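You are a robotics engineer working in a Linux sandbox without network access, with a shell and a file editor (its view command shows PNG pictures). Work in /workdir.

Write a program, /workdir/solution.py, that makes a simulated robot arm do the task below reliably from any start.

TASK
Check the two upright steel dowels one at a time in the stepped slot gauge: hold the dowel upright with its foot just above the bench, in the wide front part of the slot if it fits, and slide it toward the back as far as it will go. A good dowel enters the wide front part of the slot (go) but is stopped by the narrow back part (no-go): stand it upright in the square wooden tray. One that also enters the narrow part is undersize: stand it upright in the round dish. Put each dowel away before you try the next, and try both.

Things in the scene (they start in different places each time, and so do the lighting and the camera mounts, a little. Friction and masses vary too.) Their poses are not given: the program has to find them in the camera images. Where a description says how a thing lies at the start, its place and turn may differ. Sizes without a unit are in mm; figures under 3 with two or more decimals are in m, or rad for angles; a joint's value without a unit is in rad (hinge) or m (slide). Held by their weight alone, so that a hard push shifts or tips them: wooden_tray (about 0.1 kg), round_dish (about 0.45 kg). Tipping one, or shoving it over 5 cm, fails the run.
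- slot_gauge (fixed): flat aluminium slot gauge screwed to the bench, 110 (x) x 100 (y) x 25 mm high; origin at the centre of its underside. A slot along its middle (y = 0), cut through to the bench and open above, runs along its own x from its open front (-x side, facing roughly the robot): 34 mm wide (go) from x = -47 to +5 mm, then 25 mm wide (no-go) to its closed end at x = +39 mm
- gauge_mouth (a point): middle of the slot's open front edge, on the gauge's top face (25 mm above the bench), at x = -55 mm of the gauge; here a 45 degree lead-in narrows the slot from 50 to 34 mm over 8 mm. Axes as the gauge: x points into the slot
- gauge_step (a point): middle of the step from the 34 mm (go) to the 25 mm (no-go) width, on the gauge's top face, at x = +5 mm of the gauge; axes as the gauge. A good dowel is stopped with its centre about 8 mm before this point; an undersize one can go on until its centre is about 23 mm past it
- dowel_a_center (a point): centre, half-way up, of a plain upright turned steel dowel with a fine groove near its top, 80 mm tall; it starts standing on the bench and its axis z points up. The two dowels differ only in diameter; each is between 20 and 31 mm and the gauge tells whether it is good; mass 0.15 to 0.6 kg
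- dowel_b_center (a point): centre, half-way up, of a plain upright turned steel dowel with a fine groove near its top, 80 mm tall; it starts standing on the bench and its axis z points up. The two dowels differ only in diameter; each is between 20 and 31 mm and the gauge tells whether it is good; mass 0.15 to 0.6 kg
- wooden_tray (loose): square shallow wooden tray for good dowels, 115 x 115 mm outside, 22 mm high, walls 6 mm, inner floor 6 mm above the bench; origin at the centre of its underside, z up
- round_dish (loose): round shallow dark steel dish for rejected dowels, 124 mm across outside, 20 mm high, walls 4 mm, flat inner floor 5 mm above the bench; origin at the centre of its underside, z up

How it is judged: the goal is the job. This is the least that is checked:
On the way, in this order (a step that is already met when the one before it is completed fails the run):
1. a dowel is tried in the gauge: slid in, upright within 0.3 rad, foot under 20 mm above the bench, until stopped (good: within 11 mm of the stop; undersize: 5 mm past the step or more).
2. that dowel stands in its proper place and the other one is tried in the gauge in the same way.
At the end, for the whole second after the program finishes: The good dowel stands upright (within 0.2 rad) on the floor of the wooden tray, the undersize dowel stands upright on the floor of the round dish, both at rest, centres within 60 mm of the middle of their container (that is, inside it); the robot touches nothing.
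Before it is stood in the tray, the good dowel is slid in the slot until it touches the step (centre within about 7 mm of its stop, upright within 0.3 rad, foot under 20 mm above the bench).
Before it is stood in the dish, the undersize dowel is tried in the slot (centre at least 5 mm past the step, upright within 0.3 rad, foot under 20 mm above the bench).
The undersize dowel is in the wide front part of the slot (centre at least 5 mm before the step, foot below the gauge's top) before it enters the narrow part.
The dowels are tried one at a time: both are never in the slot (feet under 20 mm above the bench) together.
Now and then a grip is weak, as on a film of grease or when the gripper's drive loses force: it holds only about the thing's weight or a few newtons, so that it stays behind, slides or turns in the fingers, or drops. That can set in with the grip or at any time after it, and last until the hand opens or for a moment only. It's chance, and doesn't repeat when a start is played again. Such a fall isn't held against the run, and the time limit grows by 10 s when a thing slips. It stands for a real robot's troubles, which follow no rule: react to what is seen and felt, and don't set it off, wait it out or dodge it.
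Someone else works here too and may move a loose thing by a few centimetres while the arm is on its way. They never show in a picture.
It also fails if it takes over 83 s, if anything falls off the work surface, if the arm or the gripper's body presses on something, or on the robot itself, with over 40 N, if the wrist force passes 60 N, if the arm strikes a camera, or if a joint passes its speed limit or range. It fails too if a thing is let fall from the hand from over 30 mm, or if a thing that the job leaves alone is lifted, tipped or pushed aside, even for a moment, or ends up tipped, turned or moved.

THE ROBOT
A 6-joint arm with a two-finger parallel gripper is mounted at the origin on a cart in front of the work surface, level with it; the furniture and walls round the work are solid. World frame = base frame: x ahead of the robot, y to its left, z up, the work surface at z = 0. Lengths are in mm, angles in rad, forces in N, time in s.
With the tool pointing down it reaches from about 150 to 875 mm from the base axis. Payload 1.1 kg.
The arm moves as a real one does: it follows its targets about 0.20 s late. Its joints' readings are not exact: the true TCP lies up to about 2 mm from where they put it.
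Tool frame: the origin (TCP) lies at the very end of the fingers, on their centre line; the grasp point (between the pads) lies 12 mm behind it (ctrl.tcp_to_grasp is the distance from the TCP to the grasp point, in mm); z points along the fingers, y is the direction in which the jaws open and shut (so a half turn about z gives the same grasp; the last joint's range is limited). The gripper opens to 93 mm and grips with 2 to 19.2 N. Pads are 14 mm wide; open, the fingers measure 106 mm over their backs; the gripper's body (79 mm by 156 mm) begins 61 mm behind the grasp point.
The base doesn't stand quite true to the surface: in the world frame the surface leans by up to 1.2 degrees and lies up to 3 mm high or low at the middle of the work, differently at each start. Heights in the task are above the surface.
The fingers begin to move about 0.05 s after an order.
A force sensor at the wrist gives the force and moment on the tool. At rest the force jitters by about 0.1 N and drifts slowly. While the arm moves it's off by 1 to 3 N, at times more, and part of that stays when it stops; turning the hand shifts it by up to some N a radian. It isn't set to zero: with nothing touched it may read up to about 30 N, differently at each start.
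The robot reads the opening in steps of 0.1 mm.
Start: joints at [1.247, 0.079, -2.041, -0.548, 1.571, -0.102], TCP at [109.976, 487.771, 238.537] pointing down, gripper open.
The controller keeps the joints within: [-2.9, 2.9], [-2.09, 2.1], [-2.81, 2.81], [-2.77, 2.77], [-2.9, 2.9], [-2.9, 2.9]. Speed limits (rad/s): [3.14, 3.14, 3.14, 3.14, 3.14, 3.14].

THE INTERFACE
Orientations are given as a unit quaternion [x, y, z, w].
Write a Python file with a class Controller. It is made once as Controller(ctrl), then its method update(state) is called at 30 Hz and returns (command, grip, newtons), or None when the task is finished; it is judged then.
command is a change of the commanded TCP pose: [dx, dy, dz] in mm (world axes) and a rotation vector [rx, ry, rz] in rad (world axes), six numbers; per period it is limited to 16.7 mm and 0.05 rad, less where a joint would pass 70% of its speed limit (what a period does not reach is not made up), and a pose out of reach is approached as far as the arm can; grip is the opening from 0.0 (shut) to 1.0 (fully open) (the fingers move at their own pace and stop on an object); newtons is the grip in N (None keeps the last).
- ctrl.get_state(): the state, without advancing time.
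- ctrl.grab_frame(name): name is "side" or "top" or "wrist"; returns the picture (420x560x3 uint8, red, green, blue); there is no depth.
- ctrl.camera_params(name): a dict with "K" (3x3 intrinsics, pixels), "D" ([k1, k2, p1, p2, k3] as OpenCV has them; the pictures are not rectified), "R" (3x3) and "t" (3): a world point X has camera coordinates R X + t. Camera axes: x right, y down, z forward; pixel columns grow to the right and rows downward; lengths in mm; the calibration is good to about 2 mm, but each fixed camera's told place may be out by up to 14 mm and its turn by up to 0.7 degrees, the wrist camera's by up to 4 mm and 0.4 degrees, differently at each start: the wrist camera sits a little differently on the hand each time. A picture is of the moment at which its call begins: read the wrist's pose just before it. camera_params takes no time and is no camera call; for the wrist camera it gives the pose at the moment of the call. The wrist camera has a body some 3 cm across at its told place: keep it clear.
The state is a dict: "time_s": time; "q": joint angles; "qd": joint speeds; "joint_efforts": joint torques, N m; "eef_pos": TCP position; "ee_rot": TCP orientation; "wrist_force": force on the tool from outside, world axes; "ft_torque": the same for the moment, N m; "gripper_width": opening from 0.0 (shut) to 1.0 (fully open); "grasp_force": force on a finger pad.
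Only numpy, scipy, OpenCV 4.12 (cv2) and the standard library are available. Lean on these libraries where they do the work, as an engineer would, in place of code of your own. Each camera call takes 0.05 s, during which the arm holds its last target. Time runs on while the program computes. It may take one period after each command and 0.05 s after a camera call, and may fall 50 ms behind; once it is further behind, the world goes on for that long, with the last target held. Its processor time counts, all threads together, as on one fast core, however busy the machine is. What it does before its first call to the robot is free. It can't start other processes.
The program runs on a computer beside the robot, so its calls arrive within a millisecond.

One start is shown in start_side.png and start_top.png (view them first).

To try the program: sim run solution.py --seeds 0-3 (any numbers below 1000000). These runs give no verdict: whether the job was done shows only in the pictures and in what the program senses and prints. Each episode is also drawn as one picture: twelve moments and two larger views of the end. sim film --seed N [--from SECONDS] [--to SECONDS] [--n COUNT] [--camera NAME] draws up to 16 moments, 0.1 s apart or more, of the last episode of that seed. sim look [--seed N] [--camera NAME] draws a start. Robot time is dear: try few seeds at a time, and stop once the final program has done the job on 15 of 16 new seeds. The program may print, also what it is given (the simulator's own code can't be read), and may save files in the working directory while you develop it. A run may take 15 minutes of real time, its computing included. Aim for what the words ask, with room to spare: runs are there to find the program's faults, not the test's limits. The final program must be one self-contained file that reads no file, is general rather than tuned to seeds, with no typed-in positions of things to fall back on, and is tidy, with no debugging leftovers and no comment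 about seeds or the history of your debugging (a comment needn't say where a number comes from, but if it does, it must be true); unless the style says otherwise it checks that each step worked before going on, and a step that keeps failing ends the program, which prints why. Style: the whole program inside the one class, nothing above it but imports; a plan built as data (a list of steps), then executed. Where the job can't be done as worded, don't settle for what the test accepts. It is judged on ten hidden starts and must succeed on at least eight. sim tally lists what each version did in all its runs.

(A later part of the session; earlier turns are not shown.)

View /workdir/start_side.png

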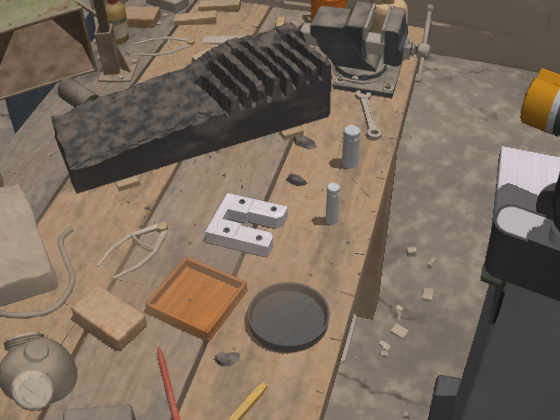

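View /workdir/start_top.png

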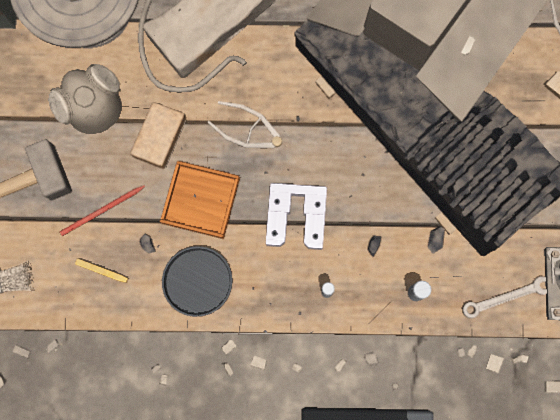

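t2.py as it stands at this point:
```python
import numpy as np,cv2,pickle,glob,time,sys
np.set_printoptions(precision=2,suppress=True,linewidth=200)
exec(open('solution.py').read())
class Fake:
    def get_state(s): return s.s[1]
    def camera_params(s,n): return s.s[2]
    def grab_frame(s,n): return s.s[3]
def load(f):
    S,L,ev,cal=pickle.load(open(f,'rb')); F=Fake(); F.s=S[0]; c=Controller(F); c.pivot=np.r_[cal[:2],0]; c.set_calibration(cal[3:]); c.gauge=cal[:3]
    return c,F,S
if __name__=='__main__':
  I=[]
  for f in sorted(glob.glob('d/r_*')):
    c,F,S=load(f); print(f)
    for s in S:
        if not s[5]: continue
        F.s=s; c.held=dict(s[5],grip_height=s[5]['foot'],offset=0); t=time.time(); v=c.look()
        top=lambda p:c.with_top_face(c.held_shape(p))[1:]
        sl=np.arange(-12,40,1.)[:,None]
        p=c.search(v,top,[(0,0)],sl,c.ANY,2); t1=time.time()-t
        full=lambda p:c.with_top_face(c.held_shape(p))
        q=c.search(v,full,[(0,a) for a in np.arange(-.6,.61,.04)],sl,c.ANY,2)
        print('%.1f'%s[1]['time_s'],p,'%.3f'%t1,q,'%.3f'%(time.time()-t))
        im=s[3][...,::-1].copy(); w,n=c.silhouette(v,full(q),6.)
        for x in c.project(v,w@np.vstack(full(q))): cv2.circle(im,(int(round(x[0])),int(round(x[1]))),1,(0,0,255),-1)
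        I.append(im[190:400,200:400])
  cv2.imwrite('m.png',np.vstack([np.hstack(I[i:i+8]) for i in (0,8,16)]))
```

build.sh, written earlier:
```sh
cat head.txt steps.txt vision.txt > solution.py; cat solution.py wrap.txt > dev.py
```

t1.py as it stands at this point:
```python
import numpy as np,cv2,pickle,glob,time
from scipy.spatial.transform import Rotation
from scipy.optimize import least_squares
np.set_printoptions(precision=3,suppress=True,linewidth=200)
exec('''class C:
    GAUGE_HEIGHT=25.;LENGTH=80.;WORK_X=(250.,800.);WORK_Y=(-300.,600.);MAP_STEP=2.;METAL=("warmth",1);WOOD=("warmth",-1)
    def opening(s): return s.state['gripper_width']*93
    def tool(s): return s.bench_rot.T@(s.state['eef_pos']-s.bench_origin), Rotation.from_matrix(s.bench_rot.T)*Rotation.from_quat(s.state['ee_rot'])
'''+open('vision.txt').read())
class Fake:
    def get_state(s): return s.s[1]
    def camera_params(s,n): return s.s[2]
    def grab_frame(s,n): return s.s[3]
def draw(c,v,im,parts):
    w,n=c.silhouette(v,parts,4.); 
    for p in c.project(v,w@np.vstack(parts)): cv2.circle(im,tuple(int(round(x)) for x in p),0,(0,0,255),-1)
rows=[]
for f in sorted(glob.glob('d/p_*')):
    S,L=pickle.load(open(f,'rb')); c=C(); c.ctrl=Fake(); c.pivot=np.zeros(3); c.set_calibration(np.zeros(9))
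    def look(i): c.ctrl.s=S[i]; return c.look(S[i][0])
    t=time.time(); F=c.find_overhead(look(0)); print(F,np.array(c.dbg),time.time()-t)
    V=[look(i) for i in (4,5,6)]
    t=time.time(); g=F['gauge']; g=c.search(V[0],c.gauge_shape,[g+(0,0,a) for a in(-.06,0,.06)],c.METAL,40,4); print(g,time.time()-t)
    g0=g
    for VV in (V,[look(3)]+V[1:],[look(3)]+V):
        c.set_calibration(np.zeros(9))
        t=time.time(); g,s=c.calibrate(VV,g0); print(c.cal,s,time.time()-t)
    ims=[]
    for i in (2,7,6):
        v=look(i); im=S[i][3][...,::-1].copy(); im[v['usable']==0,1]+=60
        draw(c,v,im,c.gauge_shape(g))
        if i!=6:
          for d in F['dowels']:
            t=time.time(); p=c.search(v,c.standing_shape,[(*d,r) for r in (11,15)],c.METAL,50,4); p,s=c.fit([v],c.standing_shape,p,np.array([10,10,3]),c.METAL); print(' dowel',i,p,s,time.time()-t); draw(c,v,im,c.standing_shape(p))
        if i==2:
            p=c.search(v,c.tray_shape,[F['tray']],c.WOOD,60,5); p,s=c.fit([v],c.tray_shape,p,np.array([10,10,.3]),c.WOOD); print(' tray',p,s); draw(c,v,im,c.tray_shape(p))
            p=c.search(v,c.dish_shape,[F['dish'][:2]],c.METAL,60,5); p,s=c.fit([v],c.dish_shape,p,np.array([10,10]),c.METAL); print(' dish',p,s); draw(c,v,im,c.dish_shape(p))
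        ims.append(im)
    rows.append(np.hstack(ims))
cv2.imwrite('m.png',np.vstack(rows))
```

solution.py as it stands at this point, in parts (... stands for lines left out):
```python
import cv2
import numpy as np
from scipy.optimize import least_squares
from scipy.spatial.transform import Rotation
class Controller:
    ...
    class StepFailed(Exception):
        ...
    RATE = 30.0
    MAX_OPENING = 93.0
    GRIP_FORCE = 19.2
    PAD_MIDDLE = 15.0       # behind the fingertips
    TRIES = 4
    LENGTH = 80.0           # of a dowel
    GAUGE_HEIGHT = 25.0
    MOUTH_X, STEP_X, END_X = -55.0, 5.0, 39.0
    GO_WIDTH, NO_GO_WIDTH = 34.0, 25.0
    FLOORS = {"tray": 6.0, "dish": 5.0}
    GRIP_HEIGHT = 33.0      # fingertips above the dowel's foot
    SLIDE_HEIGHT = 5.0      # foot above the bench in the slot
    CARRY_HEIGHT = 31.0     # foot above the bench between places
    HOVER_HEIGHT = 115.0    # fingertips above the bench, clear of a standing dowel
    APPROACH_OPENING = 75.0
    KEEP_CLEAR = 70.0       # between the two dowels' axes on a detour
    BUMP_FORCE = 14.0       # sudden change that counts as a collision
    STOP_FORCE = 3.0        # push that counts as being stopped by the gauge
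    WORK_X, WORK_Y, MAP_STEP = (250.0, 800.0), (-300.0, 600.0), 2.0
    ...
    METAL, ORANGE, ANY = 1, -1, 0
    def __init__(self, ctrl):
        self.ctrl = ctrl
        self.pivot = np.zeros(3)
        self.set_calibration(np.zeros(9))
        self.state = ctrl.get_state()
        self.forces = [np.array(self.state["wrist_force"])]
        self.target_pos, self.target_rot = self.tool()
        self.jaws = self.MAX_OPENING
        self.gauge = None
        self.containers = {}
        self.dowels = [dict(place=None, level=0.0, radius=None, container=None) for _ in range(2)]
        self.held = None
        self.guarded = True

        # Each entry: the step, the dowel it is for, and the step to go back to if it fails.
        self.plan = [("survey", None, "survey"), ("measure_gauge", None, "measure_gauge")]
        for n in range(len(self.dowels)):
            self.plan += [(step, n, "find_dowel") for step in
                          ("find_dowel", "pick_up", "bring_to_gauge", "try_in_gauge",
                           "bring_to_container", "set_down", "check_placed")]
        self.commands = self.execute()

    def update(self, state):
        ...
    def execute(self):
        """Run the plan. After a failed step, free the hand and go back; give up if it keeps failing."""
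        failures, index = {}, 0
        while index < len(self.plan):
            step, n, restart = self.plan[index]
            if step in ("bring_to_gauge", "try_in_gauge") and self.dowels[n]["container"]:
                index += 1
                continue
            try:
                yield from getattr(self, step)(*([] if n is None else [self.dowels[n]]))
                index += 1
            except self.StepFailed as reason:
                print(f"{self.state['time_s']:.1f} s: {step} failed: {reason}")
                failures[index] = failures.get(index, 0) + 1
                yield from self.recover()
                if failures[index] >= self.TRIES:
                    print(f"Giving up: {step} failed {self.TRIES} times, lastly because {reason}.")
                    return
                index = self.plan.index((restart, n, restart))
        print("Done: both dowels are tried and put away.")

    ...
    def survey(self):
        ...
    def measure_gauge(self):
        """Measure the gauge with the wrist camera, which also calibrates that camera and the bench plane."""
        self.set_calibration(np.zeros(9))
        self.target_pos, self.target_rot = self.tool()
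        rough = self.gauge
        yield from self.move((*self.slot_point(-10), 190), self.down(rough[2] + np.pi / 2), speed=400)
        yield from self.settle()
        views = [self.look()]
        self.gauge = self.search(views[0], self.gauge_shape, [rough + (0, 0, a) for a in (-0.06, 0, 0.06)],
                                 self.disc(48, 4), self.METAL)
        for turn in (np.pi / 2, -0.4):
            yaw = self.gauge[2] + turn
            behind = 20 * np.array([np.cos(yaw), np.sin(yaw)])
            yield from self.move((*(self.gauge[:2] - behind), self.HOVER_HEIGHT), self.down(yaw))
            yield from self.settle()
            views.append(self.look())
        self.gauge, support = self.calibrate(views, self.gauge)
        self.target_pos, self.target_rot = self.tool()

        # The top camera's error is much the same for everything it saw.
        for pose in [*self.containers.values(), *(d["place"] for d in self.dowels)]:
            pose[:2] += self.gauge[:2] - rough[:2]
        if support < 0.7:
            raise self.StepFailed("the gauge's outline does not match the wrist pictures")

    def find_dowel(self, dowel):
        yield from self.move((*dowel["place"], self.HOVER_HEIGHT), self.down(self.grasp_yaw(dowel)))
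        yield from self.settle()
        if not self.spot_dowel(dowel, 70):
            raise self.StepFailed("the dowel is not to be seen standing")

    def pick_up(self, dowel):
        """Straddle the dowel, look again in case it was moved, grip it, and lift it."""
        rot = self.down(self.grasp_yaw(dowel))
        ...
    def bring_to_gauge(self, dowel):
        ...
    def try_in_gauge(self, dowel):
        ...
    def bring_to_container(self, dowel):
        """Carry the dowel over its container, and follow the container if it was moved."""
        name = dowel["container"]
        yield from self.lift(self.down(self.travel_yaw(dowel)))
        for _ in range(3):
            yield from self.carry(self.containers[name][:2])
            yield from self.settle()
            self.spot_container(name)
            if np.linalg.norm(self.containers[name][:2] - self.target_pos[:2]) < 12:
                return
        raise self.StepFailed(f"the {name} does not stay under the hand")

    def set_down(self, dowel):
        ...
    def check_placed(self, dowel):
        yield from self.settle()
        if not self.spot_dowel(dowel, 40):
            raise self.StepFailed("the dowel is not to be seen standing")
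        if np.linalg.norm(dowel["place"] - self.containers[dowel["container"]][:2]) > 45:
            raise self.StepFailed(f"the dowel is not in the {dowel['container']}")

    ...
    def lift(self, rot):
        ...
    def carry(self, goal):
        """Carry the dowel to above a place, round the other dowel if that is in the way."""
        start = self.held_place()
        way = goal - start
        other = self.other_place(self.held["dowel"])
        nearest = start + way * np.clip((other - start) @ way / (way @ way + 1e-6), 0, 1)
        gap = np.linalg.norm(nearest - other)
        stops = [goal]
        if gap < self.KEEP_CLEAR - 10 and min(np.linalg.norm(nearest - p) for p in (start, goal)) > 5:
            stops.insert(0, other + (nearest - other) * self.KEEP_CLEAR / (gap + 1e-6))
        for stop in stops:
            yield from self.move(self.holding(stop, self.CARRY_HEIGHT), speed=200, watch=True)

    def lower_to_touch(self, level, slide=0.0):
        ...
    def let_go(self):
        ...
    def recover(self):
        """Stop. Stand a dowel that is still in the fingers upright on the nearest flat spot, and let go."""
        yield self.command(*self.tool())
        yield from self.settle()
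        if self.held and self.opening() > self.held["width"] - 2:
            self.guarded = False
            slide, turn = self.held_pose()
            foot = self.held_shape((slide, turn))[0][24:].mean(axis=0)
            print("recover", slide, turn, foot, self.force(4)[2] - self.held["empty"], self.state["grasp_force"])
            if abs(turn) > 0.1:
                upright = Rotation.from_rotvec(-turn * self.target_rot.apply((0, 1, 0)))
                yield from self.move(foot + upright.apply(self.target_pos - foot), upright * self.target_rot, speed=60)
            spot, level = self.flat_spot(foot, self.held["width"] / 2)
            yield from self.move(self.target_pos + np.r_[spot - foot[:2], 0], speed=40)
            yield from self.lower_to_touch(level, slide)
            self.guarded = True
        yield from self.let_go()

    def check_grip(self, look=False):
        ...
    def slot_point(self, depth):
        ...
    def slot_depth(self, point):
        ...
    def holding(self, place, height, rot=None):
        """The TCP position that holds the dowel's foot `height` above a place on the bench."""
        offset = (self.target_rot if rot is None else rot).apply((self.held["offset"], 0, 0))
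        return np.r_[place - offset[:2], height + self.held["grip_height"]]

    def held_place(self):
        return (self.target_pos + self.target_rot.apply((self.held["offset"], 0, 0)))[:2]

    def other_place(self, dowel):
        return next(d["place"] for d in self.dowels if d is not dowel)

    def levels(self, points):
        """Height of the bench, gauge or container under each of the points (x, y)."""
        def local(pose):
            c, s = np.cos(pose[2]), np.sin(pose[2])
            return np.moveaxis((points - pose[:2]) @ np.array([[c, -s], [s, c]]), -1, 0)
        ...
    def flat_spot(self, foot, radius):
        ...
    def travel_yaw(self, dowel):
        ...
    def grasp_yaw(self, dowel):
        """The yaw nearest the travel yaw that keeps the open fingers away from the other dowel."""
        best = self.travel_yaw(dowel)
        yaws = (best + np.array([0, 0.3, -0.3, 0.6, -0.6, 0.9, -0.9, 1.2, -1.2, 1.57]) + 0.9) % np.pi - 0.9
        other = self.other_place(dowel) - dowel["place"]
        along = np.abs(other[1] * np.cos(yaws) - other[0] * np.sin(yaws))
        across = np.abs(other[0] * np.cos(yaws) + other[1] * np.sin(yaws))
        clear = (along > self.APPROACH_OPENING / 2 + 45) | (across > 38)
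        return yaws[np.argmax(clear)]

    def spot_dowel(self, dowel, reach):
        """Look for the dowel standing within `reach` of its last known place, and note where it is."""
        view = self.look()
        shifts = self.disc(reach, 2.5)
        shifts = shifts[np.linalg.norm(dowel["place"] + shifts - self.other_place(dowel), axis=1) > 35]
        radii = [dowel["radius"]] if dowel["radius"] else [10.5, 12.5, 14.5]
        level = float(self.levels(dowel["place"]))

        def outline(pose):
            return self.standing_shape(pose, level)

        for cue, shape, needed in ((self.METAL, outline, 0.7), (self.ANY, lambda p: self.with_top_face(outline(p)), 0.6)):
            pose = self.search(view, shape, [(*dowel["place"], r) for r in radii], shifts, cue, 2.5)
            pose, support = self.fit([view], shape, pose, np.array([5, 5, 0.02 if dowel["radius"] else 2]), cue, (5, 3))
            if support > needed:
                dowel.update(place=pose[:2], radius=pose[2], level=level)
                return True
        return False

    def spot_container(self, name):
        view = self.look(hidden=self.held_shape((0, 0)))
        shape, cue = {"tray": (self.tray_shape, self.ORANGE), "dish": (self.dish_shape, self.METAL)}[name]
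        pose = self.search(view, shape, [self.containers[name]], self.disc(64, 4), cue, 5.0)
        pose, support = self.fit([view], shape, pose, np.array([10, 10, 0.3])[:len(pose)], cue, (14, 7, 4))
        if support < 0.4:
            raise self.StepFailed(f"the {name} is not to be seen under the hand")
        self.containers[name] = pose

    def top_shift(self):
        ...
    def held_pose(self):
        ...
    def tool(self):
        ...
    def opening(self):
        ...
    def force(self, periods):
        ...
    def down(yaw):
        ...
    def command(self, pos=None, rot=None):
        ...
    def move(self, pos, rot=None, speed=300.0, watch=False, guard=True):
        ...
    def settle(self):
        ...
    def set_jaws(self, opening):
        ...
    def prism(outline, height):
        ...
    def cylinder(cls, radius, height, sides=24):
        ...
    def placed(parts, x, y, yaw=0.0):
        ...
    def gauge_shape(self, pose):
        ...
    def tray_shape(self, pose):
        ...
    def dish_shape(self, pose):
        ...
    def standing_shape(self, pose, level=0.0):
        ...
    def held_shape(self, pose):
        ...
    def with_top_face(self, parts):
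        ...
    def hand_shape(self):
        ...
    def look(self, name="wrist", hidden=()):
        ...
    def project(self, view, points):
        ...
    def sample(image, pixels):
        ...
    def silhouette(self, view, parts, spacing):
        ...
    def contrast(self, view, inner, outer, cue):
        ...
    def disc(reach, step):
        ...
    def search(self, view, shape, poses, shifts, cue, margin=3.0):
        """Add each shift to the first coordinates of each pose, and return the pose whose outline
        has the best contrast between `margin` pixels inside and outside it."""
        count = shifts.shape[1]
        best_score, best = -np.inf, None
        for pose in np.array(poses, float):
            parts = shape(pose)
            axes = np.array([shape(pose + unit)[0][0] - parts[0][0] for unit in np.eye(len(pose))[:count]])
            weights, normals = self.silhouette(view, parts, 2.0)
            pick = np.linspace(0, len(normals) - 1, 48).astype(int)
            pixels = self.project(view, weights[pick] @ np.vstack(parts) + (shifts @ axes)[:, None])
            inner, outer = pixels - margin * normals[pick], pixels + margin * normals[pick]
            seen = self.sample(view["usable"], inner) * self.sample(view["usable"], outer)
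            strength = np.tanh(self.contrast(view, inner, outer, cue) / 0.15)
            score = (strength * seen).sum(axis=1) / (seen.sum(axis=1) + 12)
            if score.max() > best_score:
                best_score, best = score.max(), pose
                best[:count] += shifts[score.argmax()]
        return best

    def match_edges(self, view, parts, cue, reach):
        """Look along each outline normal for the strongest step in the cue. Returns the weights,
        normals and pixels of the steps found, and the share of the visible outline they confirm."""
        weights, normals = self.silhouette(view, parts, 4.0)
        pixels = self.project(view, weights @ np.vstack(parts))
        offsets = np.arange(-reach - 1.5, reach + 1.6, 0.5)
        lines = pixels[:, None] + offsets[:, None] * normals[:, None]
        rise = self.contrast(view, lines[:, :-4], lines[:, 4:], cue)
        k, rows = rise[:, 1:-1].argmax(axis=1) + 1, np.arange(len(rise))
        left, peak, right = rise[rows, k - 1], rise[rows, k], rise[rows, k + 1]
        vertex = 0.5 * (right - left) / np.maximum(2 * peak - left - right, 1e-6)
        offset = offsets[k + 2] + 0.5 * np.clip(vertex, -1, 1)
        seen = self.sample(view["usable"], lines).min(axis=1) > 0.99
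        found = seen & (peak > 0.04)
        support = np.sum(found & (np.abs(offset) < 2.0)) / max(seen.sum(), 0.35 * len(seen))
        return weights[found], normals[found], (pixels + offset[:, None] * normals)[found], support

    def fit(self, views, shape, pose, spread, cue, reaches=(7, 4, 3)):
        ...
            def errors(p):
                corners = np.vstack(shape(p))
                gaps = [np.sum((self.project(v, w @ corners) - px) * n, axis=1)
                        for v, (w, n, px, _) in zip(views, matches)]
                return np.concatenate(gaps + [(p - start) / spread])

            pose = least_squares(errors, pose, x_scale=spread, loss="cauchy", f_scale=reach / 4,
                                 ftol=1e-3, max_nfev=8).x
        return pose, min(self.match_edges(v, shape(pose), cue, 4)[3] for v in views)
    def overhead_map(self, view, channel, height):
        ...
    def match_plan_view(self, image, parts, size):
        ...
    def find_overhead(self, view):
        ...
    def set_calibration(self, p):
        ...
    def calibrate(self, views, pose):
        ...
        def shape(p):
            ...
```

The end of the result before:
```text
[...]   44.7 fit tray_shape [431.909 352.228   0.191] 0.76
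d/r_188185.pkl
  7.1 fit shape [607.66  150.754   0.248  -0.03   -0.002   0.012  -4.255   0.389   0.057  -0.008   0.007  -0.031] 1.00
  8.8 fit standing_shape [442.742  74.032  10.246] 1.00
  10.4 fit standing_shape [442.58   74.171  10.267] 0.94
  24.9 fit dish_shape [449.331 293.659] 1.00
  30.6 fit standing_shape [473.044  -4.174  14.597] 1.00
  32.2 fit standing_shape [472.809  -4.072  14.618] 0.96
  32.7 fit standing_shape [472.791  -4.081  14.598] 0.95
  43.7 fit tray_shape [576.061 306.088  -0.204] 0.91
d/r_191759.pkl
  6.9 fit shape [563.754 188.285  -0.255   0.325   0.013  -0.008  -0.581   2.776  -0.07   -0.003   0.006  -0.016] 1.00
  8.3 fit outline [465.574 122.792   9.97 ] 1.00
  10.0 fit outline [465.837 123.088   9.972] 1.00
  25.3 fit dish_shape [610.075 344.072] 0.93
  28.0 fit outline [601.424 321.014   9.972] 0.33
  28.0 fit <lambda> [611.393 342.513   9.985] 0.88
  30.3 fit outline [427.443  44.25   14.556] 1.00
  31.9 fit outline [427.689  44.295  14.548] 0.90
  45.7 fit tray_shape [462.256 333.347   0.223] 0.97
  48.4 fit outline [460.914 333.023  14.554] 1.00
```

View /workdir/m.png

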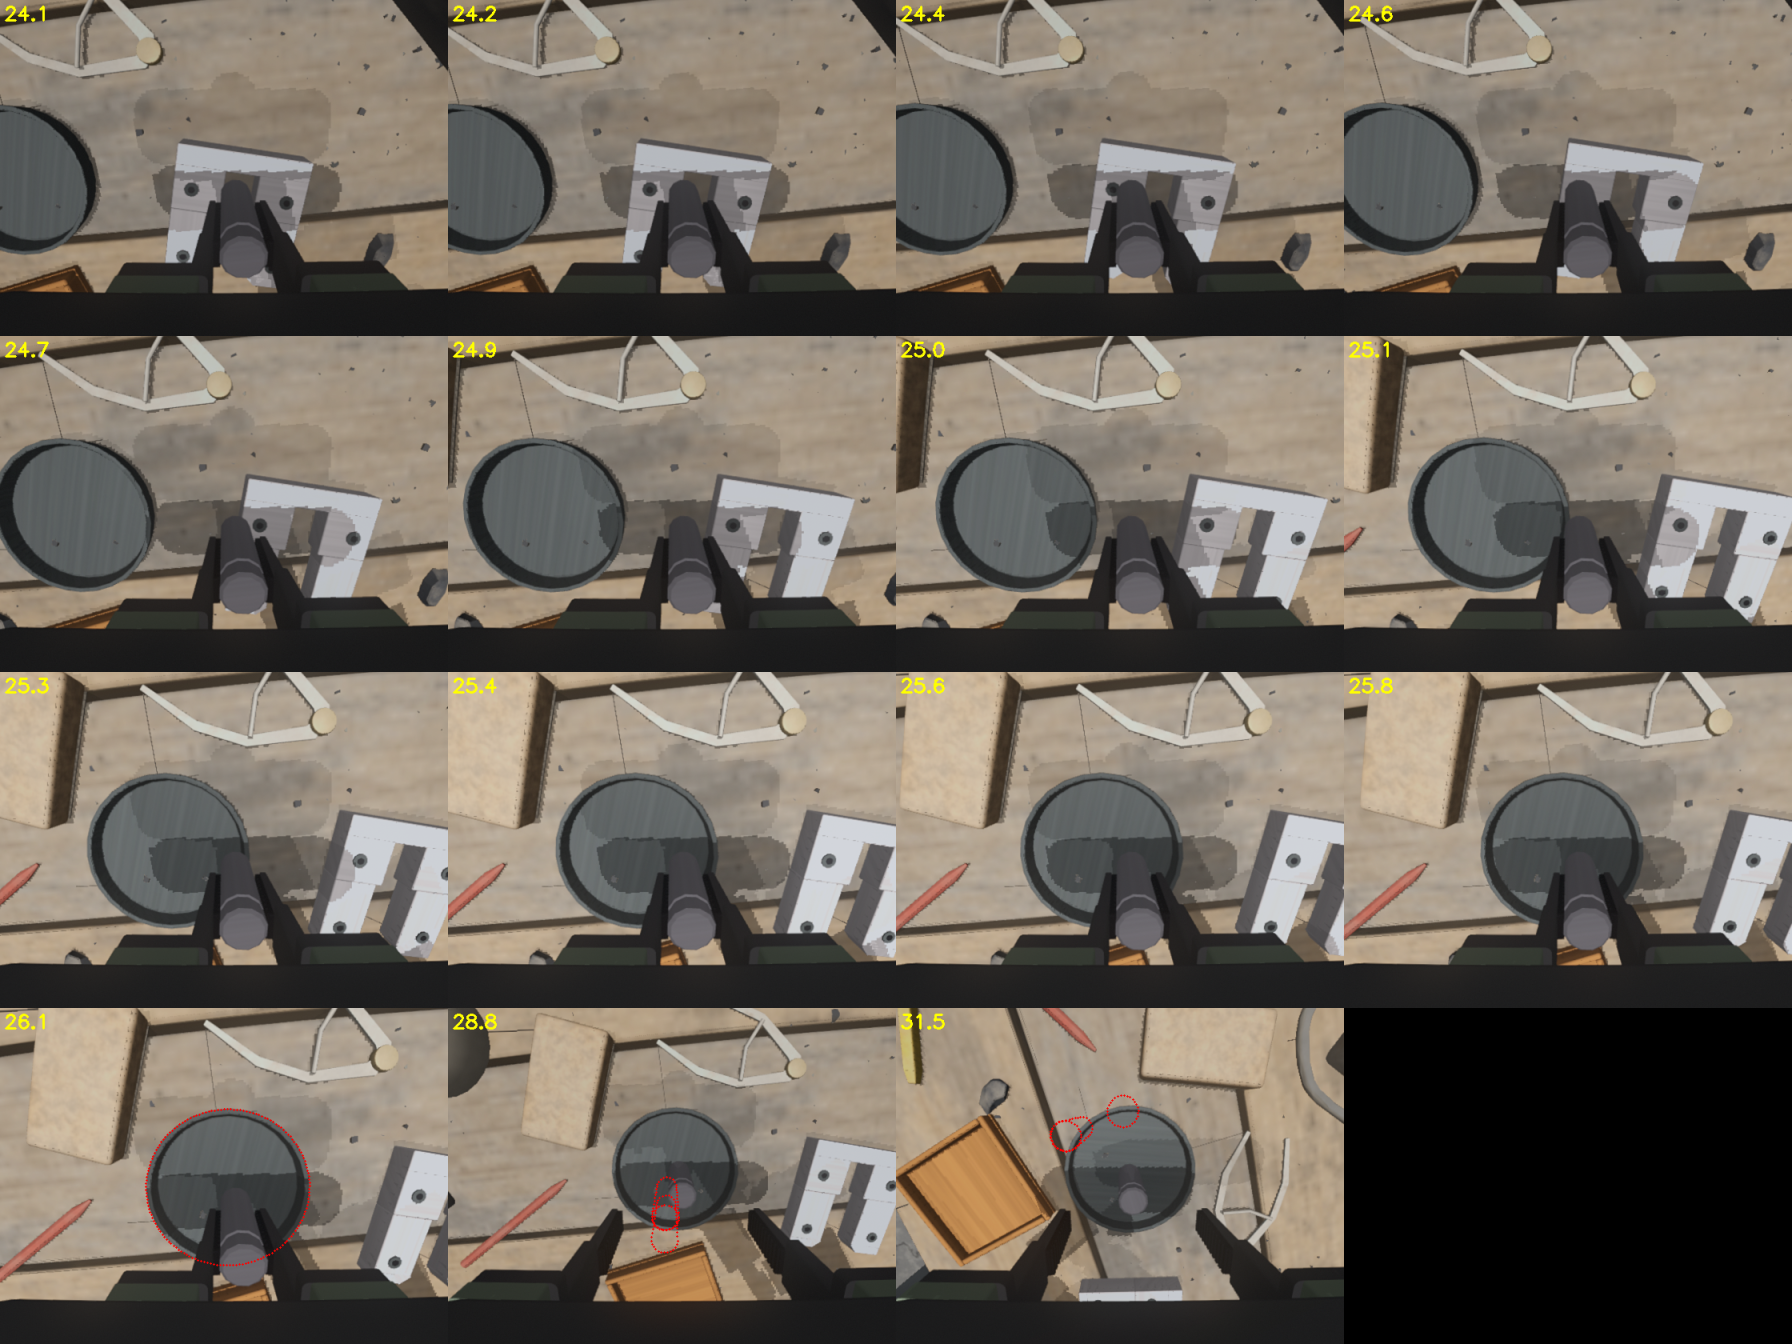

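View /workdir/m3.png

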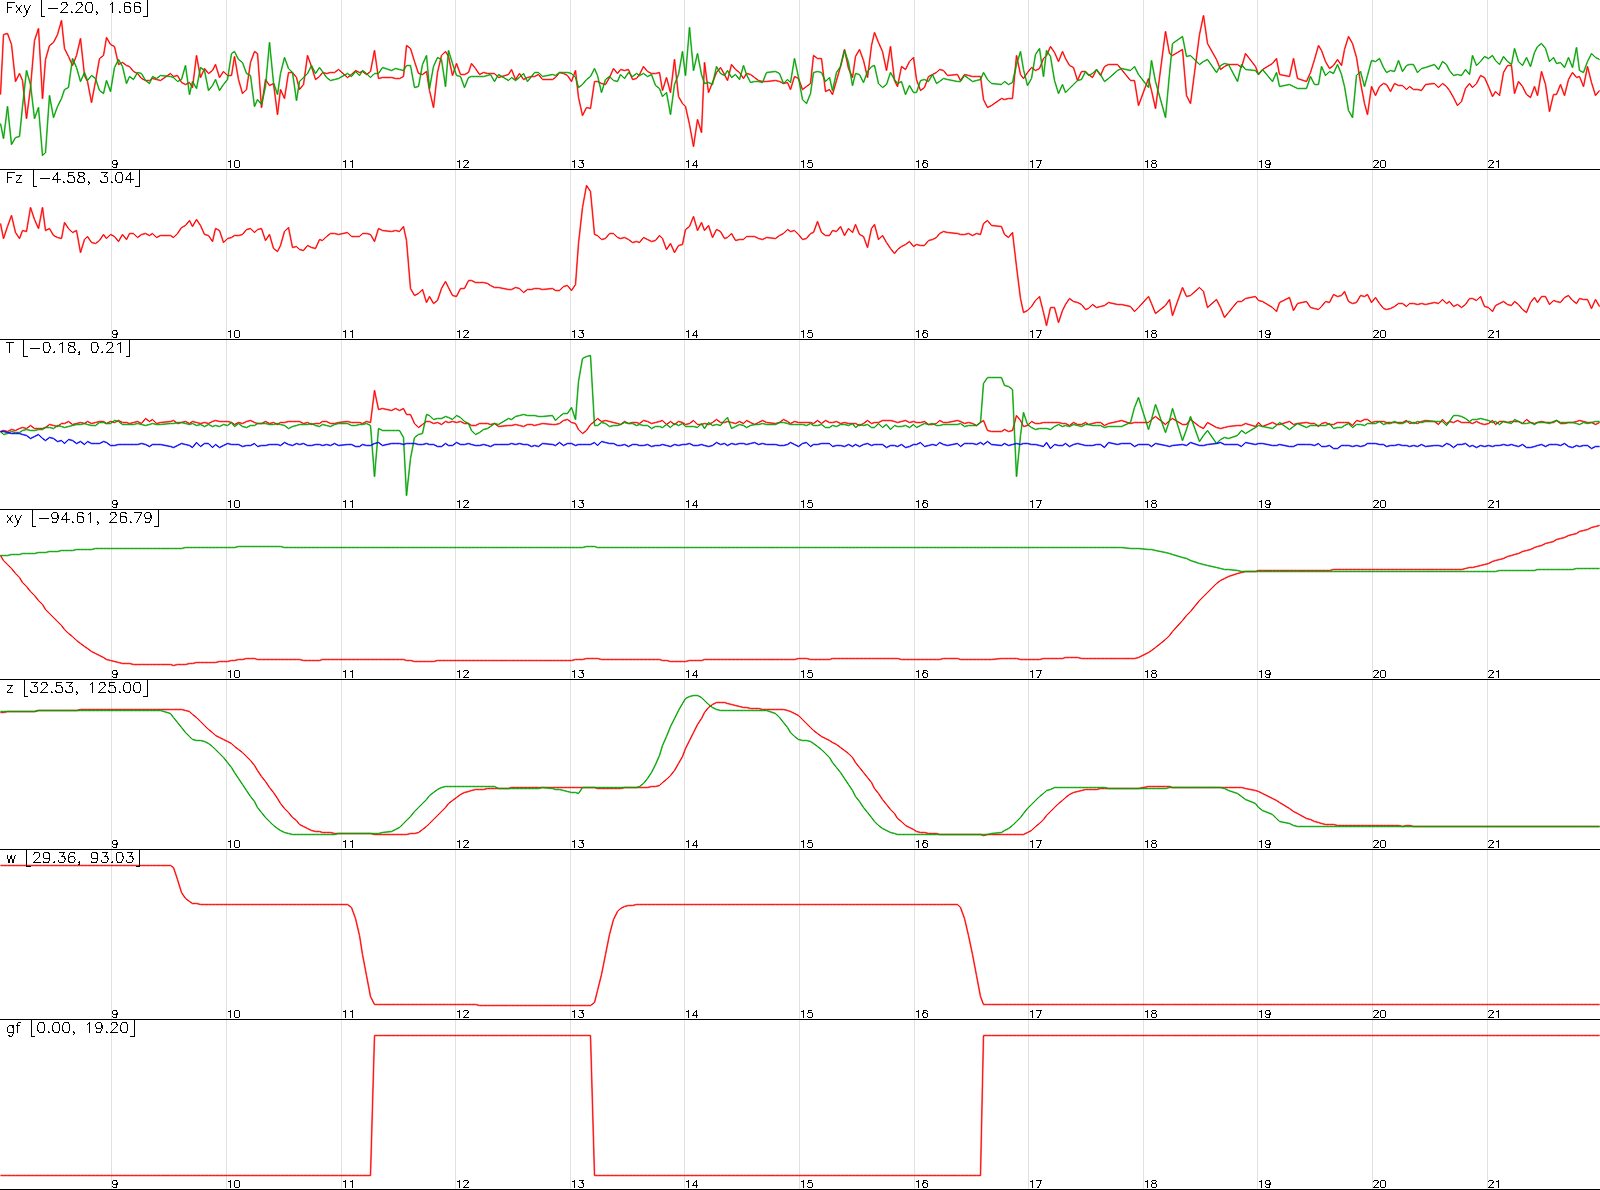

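```bash
cd /workdir; cat > t3.py <<'E'
from t2 import *
np.set_printoptions(precision=3,suppress=True,linewidth=200)
class C(Controller):
    def project(s,v,p):
        v=dict(v); K=v['K'].copy(); K[0,0]*=1+s.ex[0]; K[1,1]*=1+s.ex[0]; K[0,2]+=s.ex[2];K[1,2]+=s.ex[3]; v['K']=K; v['D']=v['D']+[s.ex[1],0,0,0,0]
        return super().project(v,p)
for f in sorted(glob.glob('d/r_*')):
    S,L,ev,cal=pickle.load(open(f,'rb')); F=Fake(); F.s=S[0]; C.ex=np.zeros(4); c=C(F); c.pivot=np.r_[cal[:2],0]; c.set_calibration(cal[3:]); c.gauge=cal[:3]
    V=[]
    for s in S[1:]:
        if np.abs(s[1]['qd']).max()>.012: continue
        F.s=s; c.held=s[5] and {'grip_height':33,'offset':0,**s[5]}; c.state=s[1]
        v=c.look(hidden=c.held_shape((0,0)) if s[5] else ())
        if c.match_edges(v,c.gauge_shape(cal[:3]),1,6)[3]>.3: V.append(v)
    print(f,len(V)); print('  run',cal)
    for sp in ([1e-6,1e-6,1e-4,1e-4],[.02,1e-6,1e-4,1e-4],[.02,.02,3,3]):
        def shape(p):
            c.set_calibration(p[3:12]); C.ex=p[12:]; return c.gauge_shape(p[:3])
        spread=np.array([20,20,.3,3,.015,.015,3,3,2,.005,.005,.005]+sp)
        p,sup=c.fit(V,shape,np.r_[cal[:3],np.zeros(13)],spread,1,(16,10,5,3,2,2,2))
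        r=[]
        for v in V:
            w,n,px,_=c.match_edges(v,shape(p),1,3); r.append(np.median(np.abs(np.sum((c.project(v,w@np.vstack(shape(p)))-px)*n,1))))
        print('     ',p,'%.3f'%np.mean(r))
E
OMP_NUM_THREADS=1 python3 t3.py
```

```text
d/r_147425.pkl 21
  run [562.843 196.985  -0.203   5.904   0.005   0.008   0.155  -0.36   -0.213  -0.005   0.003  -0.002]
      [562.822 196.933  -0.21    6.662   0.003   0.018   0.655   0.747   0.545  -0.      0.001  -0.01    0.      0.      0.      0.   ] 0.401
      [562.843 196.973  -0.21    2.561   0.005   0.013   0.652   1.502  -1.118  -0.002   0.001  -0.009   0.012   0.      0.      0.   ] 0.379
      [562.792 196.996  -0.211  -0.245   0.002   0.015   0.439   1.895  -3.951   0.006   0.003  -0.01    0.01    0.001  -0.303   3.088] 0.326
d/r_155208.pkl 18
  run [605.874 155.163  -0.154   3.858   0.026  -0.013  -3.421  -0.935  -0.343  -0.008   0.009  -0.001]
      [605.766 155.177  -0.165  -1.064   0.016  -0.002  -3.01    1.347  -4.847  -0.005   0.009  -0.011   0.     -0.      0.      0.   ] 0.333
      [605.772 155.171  -0.165  -0.598   0.016  -0.003  -2.904   1.253  -4.088  -0.005   0.008  -0.011   0.002  -0.      0.      0.   ] 0.334
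      [605.769 155.145  -0.165  -0.351   0.014  -0.004  -2.807   1.151  -3.64    0.      0.008  -0.011   0.003   0.001   0.003   1.776] 0.345
d/r_173167.pkl 25
  run [594.342 158.717   0.076   1.445   0.01   -0.02   -0.784  -0.677  -0.524  -0.004   0.002  -0.   ]
      [594.385 158.656   0.066  -4.673  -0.003  -0.017  -0.613   1.752  -6.353  -0.002   0.002  -0.008   0.      0.      0.      0.   ] 0.448
      [594.44  158.654   0.067  -0.315   0.     -0.023  -0.259   0.493  -0.016  -0.003   0.     -0.008   0.011   0.      0.      0.   ] 0.405
      [594.389 158.616   0.067   0.035  -0.004  -0.022  -0.467   0.335  -0.326   0.008   0.003  -0.009   0.007  -0.     -0.383   3.978] 0.373
d/r_182702.pkl 20
  run [591.632 162.844   0.183  -0.495   0.016  -0.001  -0.08   -3.459   0.133  -0.003   0.004  -0.   ]
      [591.36  162.834   0.178  -1.063   0.01    0.006  -0.209  -2.277  -0.333  -0.      0.006  -0.003   0.      0.     -0.      0.   ] 0.454
      [591.377 162.874   0.179  -1.398   0.011   0.003   0.034  -2.227   0.304  -0.      0.005  -0.003   0.005   0.     -0.      0.   ] 0.442
      [591.36  162.759   0.179   0.491   0.002   0.007   0.307  -2.943   2.16    0.014   0.002  -0.004   0.003   0.008   0.41    5.25 ] 0.316
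d/r_186301.pkl 14
  run [565.762 178.235  -0.266   0.296  -0.007   0.009  -0.752  -2.148  -0.232  -0.009   0.004  -0.026]
      [565.577 178.463  -0.253  43.994  -0.002   0.013  -1.112 -12.055  41.785  -0.005   0.005  -0.012   0.     -0.      0.      0.   ] 0.261
      [565.574 178.476  -0.252  36.947  -0.002   0.011  -0.893 -10.111  35.918  -0.004   0.004  -0.012   0.005   0.     -0.      0.   ] 0.243
      [565.584 178.468  -0.252  36.473  -0.003   0.011  -0.765 -10.199  35.952  -0.002   0.003  -0.012   0.007   0.002   0.016   1.108] 0.256
d/r_187469.pkl 15
  run [583.381 165.991  -0.281   5.08    0.015  -0.003   0.737   3.688  -0.106   0.004  -0.001  -0.001]
      [583.503 165.896  -0.289   5.267   0.012  -0.003   1.42    3.202   0.594   0.002  -0.003  -0.011   0.      0.      0.      0.   ] 0.298
      [583.467 165.902  -0.289   4.544   0.012  -0.003   1.378   3.202   1.175   0.001  -0.003  -0.011   0.007  -0.      0.      0.   ] 0.273
      [583.436 165.927  -0.29   -6.641   0.011  -0.003   1.048   5.966  -9.133   0.006  -0.005  -0.011   0.009  -0.003   1.613   1.74 ] 0.271
d/r_188185.pkl 9
  run [607.66  150.754   0.248  -0.03   -0.002   0.012  -4.255   0.389   0.057  -0.008   0.007  -0.031]
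      [607.641 150.691   0.269  27.642  -0.006   0.015  -3.595  -4.839  27.282   0.      0.003  -0.01    0.     -0.     -0.      0.   ] 0.262
      [607.587 150.696   0.27   18.255  -0.006   0.013  -3.438  -2.343  19.554   0.      0.003  -0.01    0.008  -0.      0.      0.   ] 0.222
      [607.526 150.717   0.269  14.906  -0.005   0.015  -3.38   -1.725  16.517   0.006   0.004  -0.01    0.009  -0.004  -0.546   2.088] 0.236
d/r_191759.pkl 24
  run [563.754 188.285  -0.255   0.325   0.013  -0.008  -0.581   2.776  -0.07   -0.003   0.006  -0.016]
      [563.521 188.285  -0.244   3.687   0.006  -0.003  -0.206   2.758   3.57    0.001   0.004  -0.004   0.      0.      0.      0.   ] 0.336
      [563.568 188.355  -0.245   2.944   0.01   -0.006  -0.189   2.796   4.769  -0.      0.004  -0.004   0.01    0.      0.      0.   ] 0.345
      [563.559 188.402  -0.245  -0.374   0.009  -0.004  -0.456   3.378   1.353   0.006   0.005  -0.005   0.008  -0.      0.077   2.628] 0.281
```

```bash
cd /workdir; python3 - <<'E'
s=open('vision.txt').read()
s=s.replace('''                return np.concatenate(gaps + [(p - start) / spread])

            pose = least_squares(errors, pose, x_scale=spread, loss="cauchy", f_scale=reach / 4,
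                                 ftol=1e-3, max_nfev=8).x
''','''                # Stray edges count for little; so does each single one, as neighbours share their errors.
                limit = reach / 3
                return np.r_[0.4 * limit * np.arctan(np.concatenate(gaps) / limit), (p - start) / spread]

            pose = least_squares(errors, pose, x_scale=spread, ftol=1e-3, max_nfev=10).x
''')
s=s.replace('''            strength = np.tanh(self.contrast(view, inner, outer, cue) / 0.15)
''','''            strength = np.tanh(self.contrast(view, inner, outer, cue) / 0.1)
            if cue == self.ANY:     # discount edges that cross the outline
                along = margin * normals[pick, ::-1] * (1, -1)
                strength -= np.tanh(self.contrast(view, pixels - along, pixels + along, cue) / 0.1)
''')
s=s.replace("found = seen & (peak > 0.04)","found = seen & (peak > 0.03)")
open('vision.txt','w').write(s)
s=open('steps.txt').read()
a=s.index("        yield from self.move((*self.slot_point(-10), 190)");b=s.index("        self.gauge, support = self.calibrate")
s=s[:a]+'''        yield from self.move((*self.slot_point(-20), 150), self.down(rough[2] - 0.3), speed=400)
        yield from self.settle()
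        views = [self.look()]
        self.gauge = self.search(views[0], self.gauge_shape, [rough + (0, 0, a) for a in (-0.06, 0, 0.06)],
                                 self.disc(48, 3), self.METAL, 3.5)
        for depth in (45, -65):
            yield from self.move((*self.slot_point(depth), self.HOVER_HEIGHT), self.down(self.gauge[2] + np.pi / 2))
            yield from self.settle()
            views.append(self.look())
'''+s[b:]
open('steps.txt','w').write(s)
E
sh build.sh; cat > t4.py <<'E'
from t2 import *
class C(Controller):
    def fit(s,*a):
        p,sup=super().fit(*a); print('    ',p,'%.2f'%sup); return p,sup
for f in sorted(glob.glob('d/r_*')):
    S,L,ev,cal=pickle.load(open(f,'rb')); F=Fake(); F.s=S[0]; c=C(F); c.pivot=np.r_[cal[:2],0]; c.set_calibration(cal[3:]); c.gauge=cal[:3]
    for n in ('tray','dish'):
        e=[x for x in ev if n in x]; c.containers[n]=np.array(e[0].split('[')[1].split(']')[0].split(),float) if e else np.zeros(3)
    c.dowels[1]['place']=np.zeros(2)
    print(f,c.containers['dish']); sh=[]
    for s in S[1:]:
        F.s=s; c.state=s[1]
        if s[5]:
            c.held={'grip_height':33,'offset':0,'top':0,**s[5]}; sh.append(int(c.top_shift()))
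        elif np.linalg.norm(c.tool()[0][:2]-c.containers['dish'])<20:
            d=c.dowels[0]; d.update(place=c.containers['dish']+(7,3),radius=10.1); t=time.time(); print('  ',c.spot_dowel(d,70),time.time()-t)
    print(sh)
E
OMP_NUM_THREADS=1 python3 t4.py;
```

```text
d/r_147425.pkl [601.99 339.5 ]
     [660.09 337.96  10.1 ] 0.07
     [600.99 338.97  10.1 ] 0.94
   True 0.06723475456237793
[0, 0, 0, 0, 0, 1, 0, 0, 0, 0, 0, 0, 0, 0, 0, 0, 0, 0, 0, 0, 0, 0, 0, 0, 0, 0, 0, 0, 0, 0, 0, 0, 0, 0, 0, 0, -1, -1, 0, -1, -1, 0, 0, 0, 0, 0, 0, 0, 0, 0, 0, 0, 0, 0, 0, -1, 0, 0, 0, -1, -1, -1, 0, 0, 0, 0, -1, -1, 1, -1]
d/r_155208.pkl [610.84 351.  ]
     [670.39 362.05  10.1 ] 0.03
     [609.5  351.78  10.1 ] 0.97
   True 0.09291744232177734
[0, 1, 1, 1, 1, 0, 1, 1, 1, 1, 1, 1, 1, 1, 1, 1, 1, 1, 1, 1, 1, 1, 1, 1, 1, 1, 0, 0, 0, 1, -1, 1, 1, 1, 0, -1, -1, -1, -1, -1, 0, 0, 0, 0, 0, 0, 0, 0, 0, 0, 0, 0, 0, 0, 0, 0, 0, 0, 0, 0, 0, 0, 0, 0, 0, 0, 0, 0, 0, 0, 0, 0, 0, -1]
d/r_173167.pkl [605.01 374.17]
     [659.35 381.55  10.1 ] 0.17
     [603.86 373.24  10.1 ] 0.72
   True 0.05430269241333008
[0, 28, 31, 0, 0, 0, 0, 0, 0, 0, 0, 0, 0, 0, 0, 0, 0, 0, 0, 0, 0, 0, 0, 0, 0, 0, 0, 0, 0, 0, 0, 0, 0, 0, 0, 0, 0, 0, -1, 0, 0, 0, 0, 0, 0, 0, 0, 0, 0, 0, 0, 0, 0, 0, 0, 0, 0, 0, 1, 1, 1, 1, 0, 1, 0, 0, 0, 0, 0, 0, 0, 1, 1, 1, 1, 1, 1]
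d/r_182702.pkl [452.22 364.45]
     [486.79 413.7   10.1 ] 0.00
     [454.41 364.43  10.1 ] 0.88
   True 0.05498623847961426
[0, 1, 1, 1, 1, 1, 1, 1, 1, 1, 1, 1, 1, 1, 1, 1, 0, 1, 0, 0, 0, 1, 0, 0, 0, 0, 0, 0, 0, 0, 0, 0, 0, 0, 1, 0, 0, 0, 0, 0, 0, 0, 0, 0, 0, 0, 0, 0, 0, 0, 1, 0, 0, 1, 0, 0, 0, 0, 0, 0, 1, 0, 0, 1, 0, 0, 0, 0, 0, 0, 0, 0, 0, 0, 0, 0, 0, 0, 0, 0, 0]
d/r_186301.pkl [610.13 350.69]
     [668.42 343.42  10.1 ] 0.03
     [609.59 346.66  10.1 ] 0.72
   True 0.0536961555480957
     [612.07 405.51  10.1 ] 0.06
     [609.09 346.43  10.1 ] 0.78
   True 0.059493303298950195
     [628.14 398.5   10.1 ] 0.32
     [609.05 346.38  10.1 ] 0.78
   True 0.08829832077026367
     [628.8  398.53  10.1 ] 0.22
     [609.04 346.39  10.1 ] 0.79
   True 0.08392715454101562
     [628.46 398.52  10.1 ] 0.26
     [609.07 346.42  10.1 ] 0.79
   True 0.08020401000976562
[1, 1, 1, 1, 1, 1, 1, -1, 0, -1, 0, 0, 1, -1, 1, 1, 1, 1, 1, 1, 1, 1, 1, 1, 1, 1, 1, 1, 1, 1]
d/r_187469.pkl [583.85 361.97]
     [633.58 378.16  10.1 ] 0.32
     [584.57 362.66  10.1 ] 0.59
   False 0.06321597099304199
[1, 1, 2, 2, 1, 1, 1, 1]
d/r_188185.pkl [449.33 293.66]
     [508.61 307.63  10.1 ] 0.10
     [449.65 294.45  10.1 ] 0.97
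   True 0.060686588287353516
[0, -1, 1, 1, -1, -1, -1, 0]
d/r_191759.pkl [610.08 344.07]
     [657.93 365.02  10.1 ] 0.30
     [611.42 342.57  10.1 ] 0.86
   True 0.07190465927124023
[1, 1, 1, 1, 1, 1, 1, 1, 1, 1, 1, 1, 1, 1, -1, 1, 1, 1, 1, 1, 1, 1, 1, 1, 1, 1, 1, -1, 1, 1, 1, 0, 0, 0, 0, 0, 0, 0, 0, 0, 0, 0, -1, -1, -1, -1, -1, -1, -1, -1, -1, -1, -1, -1, 1, 1, 1, 1, -1, 1, -1, 1, 1, 1, 1, 1, 1, 1, 1]
```

```bash
cd /workdir; python3 - <<'E'
s=open('head.txt').read()
a=s.index("        # Each entry");b=s.index("        self.commands =")
s=s[:a]+'''        # A step is skipped if its dowel already has the entry `unless`. If it fails, the plan goes on at `retry`.
        self.plan = [dict(step=self.survey, args=(), unless=None, retry=0),
                     dict(step=self.measure_gauge, args=(), unless=None, retry=1)]
        for dowel in self.dowels:
            first = len(self.plan)
            self.plan += [dict(step=step, args=(dowel,), unless=unless, retry=first) for step, unless in (
                (self.find_dowel, None),
                (self.pick_up, "put_away"),
                (self.bring_to_gauge, "container"),
                (self.try_in_gauge, "container"),
                (self.bring_to_container, "put_away"),
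                (self.set_down, "put_away"),
                (self.check_placed, "put_away"))]
'''+s[b:]
a=s.index("        failures, index =")
s=s[:a]+'''        failures, index = [0] * len(self.plan), 0
        while index < len(self.plan):
            entry = self.plan[index]
            try:
                if not (entry["unless"] and entry["args"][0][entry["unless"]]):
                    yield from entry["step"](*entry["args"])
                index += 1
            except self.StepFailed as reason:
                name = entry["step"].__name__
                print(f"{self.state['time_s']:.1f} s: {name} failed: {reason}.")
                yield from self.recover()
                failures[index] += 1
                if failures[index] >= self.TRIES:
                    print(f"Giving up: {name} failed {self.TRIES} times, the last because {reason}.")
                    return
                index = entry["retry"]
        print("Done: both dowels are tried and put away.")

'''
s=s.replace("container=None)","container=None, put_away=False)")
open('head.txt','w').write(s)
s=open('steps.txt').read()
s=s.replace('''        if not self.spot_dowel(dowel, 70):
            raise self.StepFailed("the dowel is not to be seen standing")
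''','''        if not self.spot_dowel(dowel, 70):
            raise self.StepFailed("the dowel is not to be seen standing")
        dowel["put_away"] = self.in_container(dowel)
        if not self.other(dowel)["put_away"]:
            self.spot_dowel(self.other(dowel), 50)
''')
s=s.replace('''        if np.linalg.norm(dowel["place"] - self.containers[dowel["container"]][:2]) > 45:
''','''        dowel["put_away"] = self.in_container(dowel)
        if not dowel["put_away"]:
''')
s=s.replace('''    def other_place(self, dowel):
        return next(d["place"] for d in self.dowels if d is not dowel)
''','''    def other(self, dowel):
        return next(d for d in self.dowels if d is not dowel)

    def in_container(self, dowel):
        name = dowel["container"]
        return bool(name) and np.linalg.norm(dowel["place"] - self.containers[name][:2]) < 35
''')
s=s.replace('self.other_place(self.held["dowel"])','self.other(self.held["dowel"])["place"]').replace("self.other_place(dowel)",'self.other(dowel)["place"]')
s=s.replace("outline(p)), 0.6)","outline(p)), 0.5)")
s=s.replace('''            self.spot_container(name)
''','''            if not self.spot_container(name):
                raise self.StepFailed(f"the {name} is not to be seen under the hand")
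''')
s=s.replace('''        if support < 0.4:
            raise self.StepFailed(f"the {name} is not to be seen under the hand")
        self.containers[name] = pose
''','''        if support > 0.45:
            self.containers[name] = pose
        return support > 0.45
''')
s=s.replace('''            spot, level = self.flat_spot''','''            for name, pose in self.containers.items():
                if np.linalg.norm(pose[:2] - foot[:2]) < 120:
                    self.spot_container(name)
            spot, level = self.flat_spot''')
open('steps.txt','w').write(s)
E
sh build.sh; rm d/r_*; sim run dev.py --seeds 8-15
```

```text
seed 8: ran (54.03 s, 0.38 s of it while the program computed)
  peaks (forces smoothed over 0.04 s; joint_speed as a share of its limit): {'wrist_N': 6.85, 'joint_speed': 0.46}; upsets: ['dowel_a was moved 16 mm at 6.1 s']
  printed:
    11.1 s: pick_up failed: the dowel has slid or turned in the fingers.
    recover 32.0 6.661338147750939e-16 [413.713 139.199  -1.641] -2.891028226118177 19.197304844856262
    The 29.5 mm dowel stopped -8.4 mm from the step: it goes in the tray.
    The 20.5 mm dowel stopped +23.5 mm from the step: it goes in the dish.
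    Done: both dowels are tried and put away.
    key 173543
seed 9: ran (51.1 s, 0.38 s of it while the program computed)
  peaks (forces smoothed over 0.04 s; joint_speed as a share of its limit): {'wrist_N': 6.95, 'joint_speed': 0.45}; upsets: ['dowel_a was moved 22 mm at 6.6 s']
  printed:
    The 29.5 mm dowel stopped -8.2 mm from the step: it goes in the tray.
    The 20.5 mm dowel stopped +23.3 mm from the step: it goes in the dish.
    Done: both dowels are tried and put away.
    key 189257
seed 10: ran (57.24 s, 0.41 s of it while the program computed)
  peaks (forces smoothed over 0.04 s; joint_speed as a share of its limit): {'wrist_N': 5.11, 'joint_speed': 0.46}
  printed:
    12.2 s: pick_up failed: the grip has gone weak.
    recover -2.0 -0.03999999999999937 [455.062 102.234   1.509] 0.7329621391991452 7.58094996213913
    The 20.5 mm dowel stopped +23.3 mm from the step: it goes in the dish.
    The 29.5 mm dowel stopped -8.5 mm from the step: it goes in the tray.
    Done: both dowels are tried and put away.
    key 171509
seed 11: stopped at 49.57 s: the program stopped with an error, or used up its computing time (49.57 s, 0.17 s of it while the program computed)
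  peaks (forces smoothed over 0.04 s; joint_speed as a share of its limit): {'wrist_N': 6.27, 'joint_speed': 0.46}
  printed:
    Traceback (most recent call last):
      File "/workdir/dev.py", line 775, in update
        pickle.dump((s.shots,s.L,s.ev,getattr(s,'cal',None)),open('d/r_%s.pkl'%s.key,'wb'))
        ~~~~~~~~~~~^^^^^^^^^^^^^^^^^^^^^^^^^^^^^^^^^^^^^^^^^^^^^^^^^^^^^^^^^^^^^^^^^^^^^^^^
    OSError: [Errno 27] File too large
    The 29.5 mm dowel stopped -8.7 mm from the step: it goes in the tray.
    The 20.5 mm dowel stopped +23.3 mm from the step: it goes in the dish.
    Done: both dowels are tried and put away.
seed 12: ran (49.57 s, 0.33 s of it while the program computed)
  peaks (forces smoothed over 0.04 s; joint_speed as a share of its limit): {'wrist_N': 6.84, 'joint_speed': 0.58}
  printed:
    The 20.5 mm dowel stopped +23.2 mm from the step: it goes in the dish.
    The 29.5 mm dowel stopped -8.9 mm from the step: it goes in the tray.
    Done: both dowels are tried and put away.
    key 162852
seed 13: ran (53.16 s, 0.34 s of it while the program computed)
  peaks (forces smoothed over 0.04 s; joint_speed as a share of its limit): {'wrist_N': 5.99, 'joint_speed': 0.46}; upsets: ['dowel_a was moved 32 mm at 2.0 s']
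  printed:
    The 20.5 mm dowel stopped +23.2 mm from the step: it goes in the dish.
    The 29.5 mm dowel stopped -8.4 mm from the step: it goes in the tray.
    Done: both dowels are tried and put away.
    key 198758
seed 14: ran (52.15 s, 0.23 s of it while the program computed)
  peaks (forces smoothed over 0.04 s; joint_speed as a share of its limit): {'wrist_N': 6.36, 'joint_speed': 0.46}
  printed:
    The 29.5 mm dowel stopped -8.5 mm from the step: it goes in the tray.
    The 20.5 mm dowel stopped +23.2 mm from the step: it goes in the dish.
    Done: both dowels are tried and put away.
    key 195737
seed 15: ran (53.87 s, 0.3 s of it while the program computed)
  peaks (forces smoothed over 0.04 s; joint_speed as a share of its limit): {'wrist_N': 6.48, 'joint_speed': 0.46}
  printed:
    10.3 s: pick_up failed: the grip has gone weak.
    recover -1.0 6.661338147750939e-16 [468.405 150.607   0.47 ] 0.6998519986877856 7.243136465549469
    The 20.5 mm dowel stopped +23.3 mm from the step: it goes in the dish.
    The 29.5 mm dowel stopped -8.3 mm from the step: it goes in the tray.
    Done: both dowels are tried and put away.
    key 187110
seed 8 drawn, picture: /workdir/pics/film_21_8.png
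seed 9 drawn, picture: /workdir/pics/film_21_9.png
seed 10 drawn, picture: /workdir/pics/film_21_10.png
seed 11 drawn, picture: /workdir/pics/film_21_11.png
seed 12 drawn, picture: /workdir/pics/film_21_12.png
seed 13 drawn, picture: /workdir/pics/film_21_13.png
seed 14 drawn, picture: /workdir/pics/film_21_14.png
seed 15 drawn, picture: /workdir/pics/film_21_15.png
8 run
```

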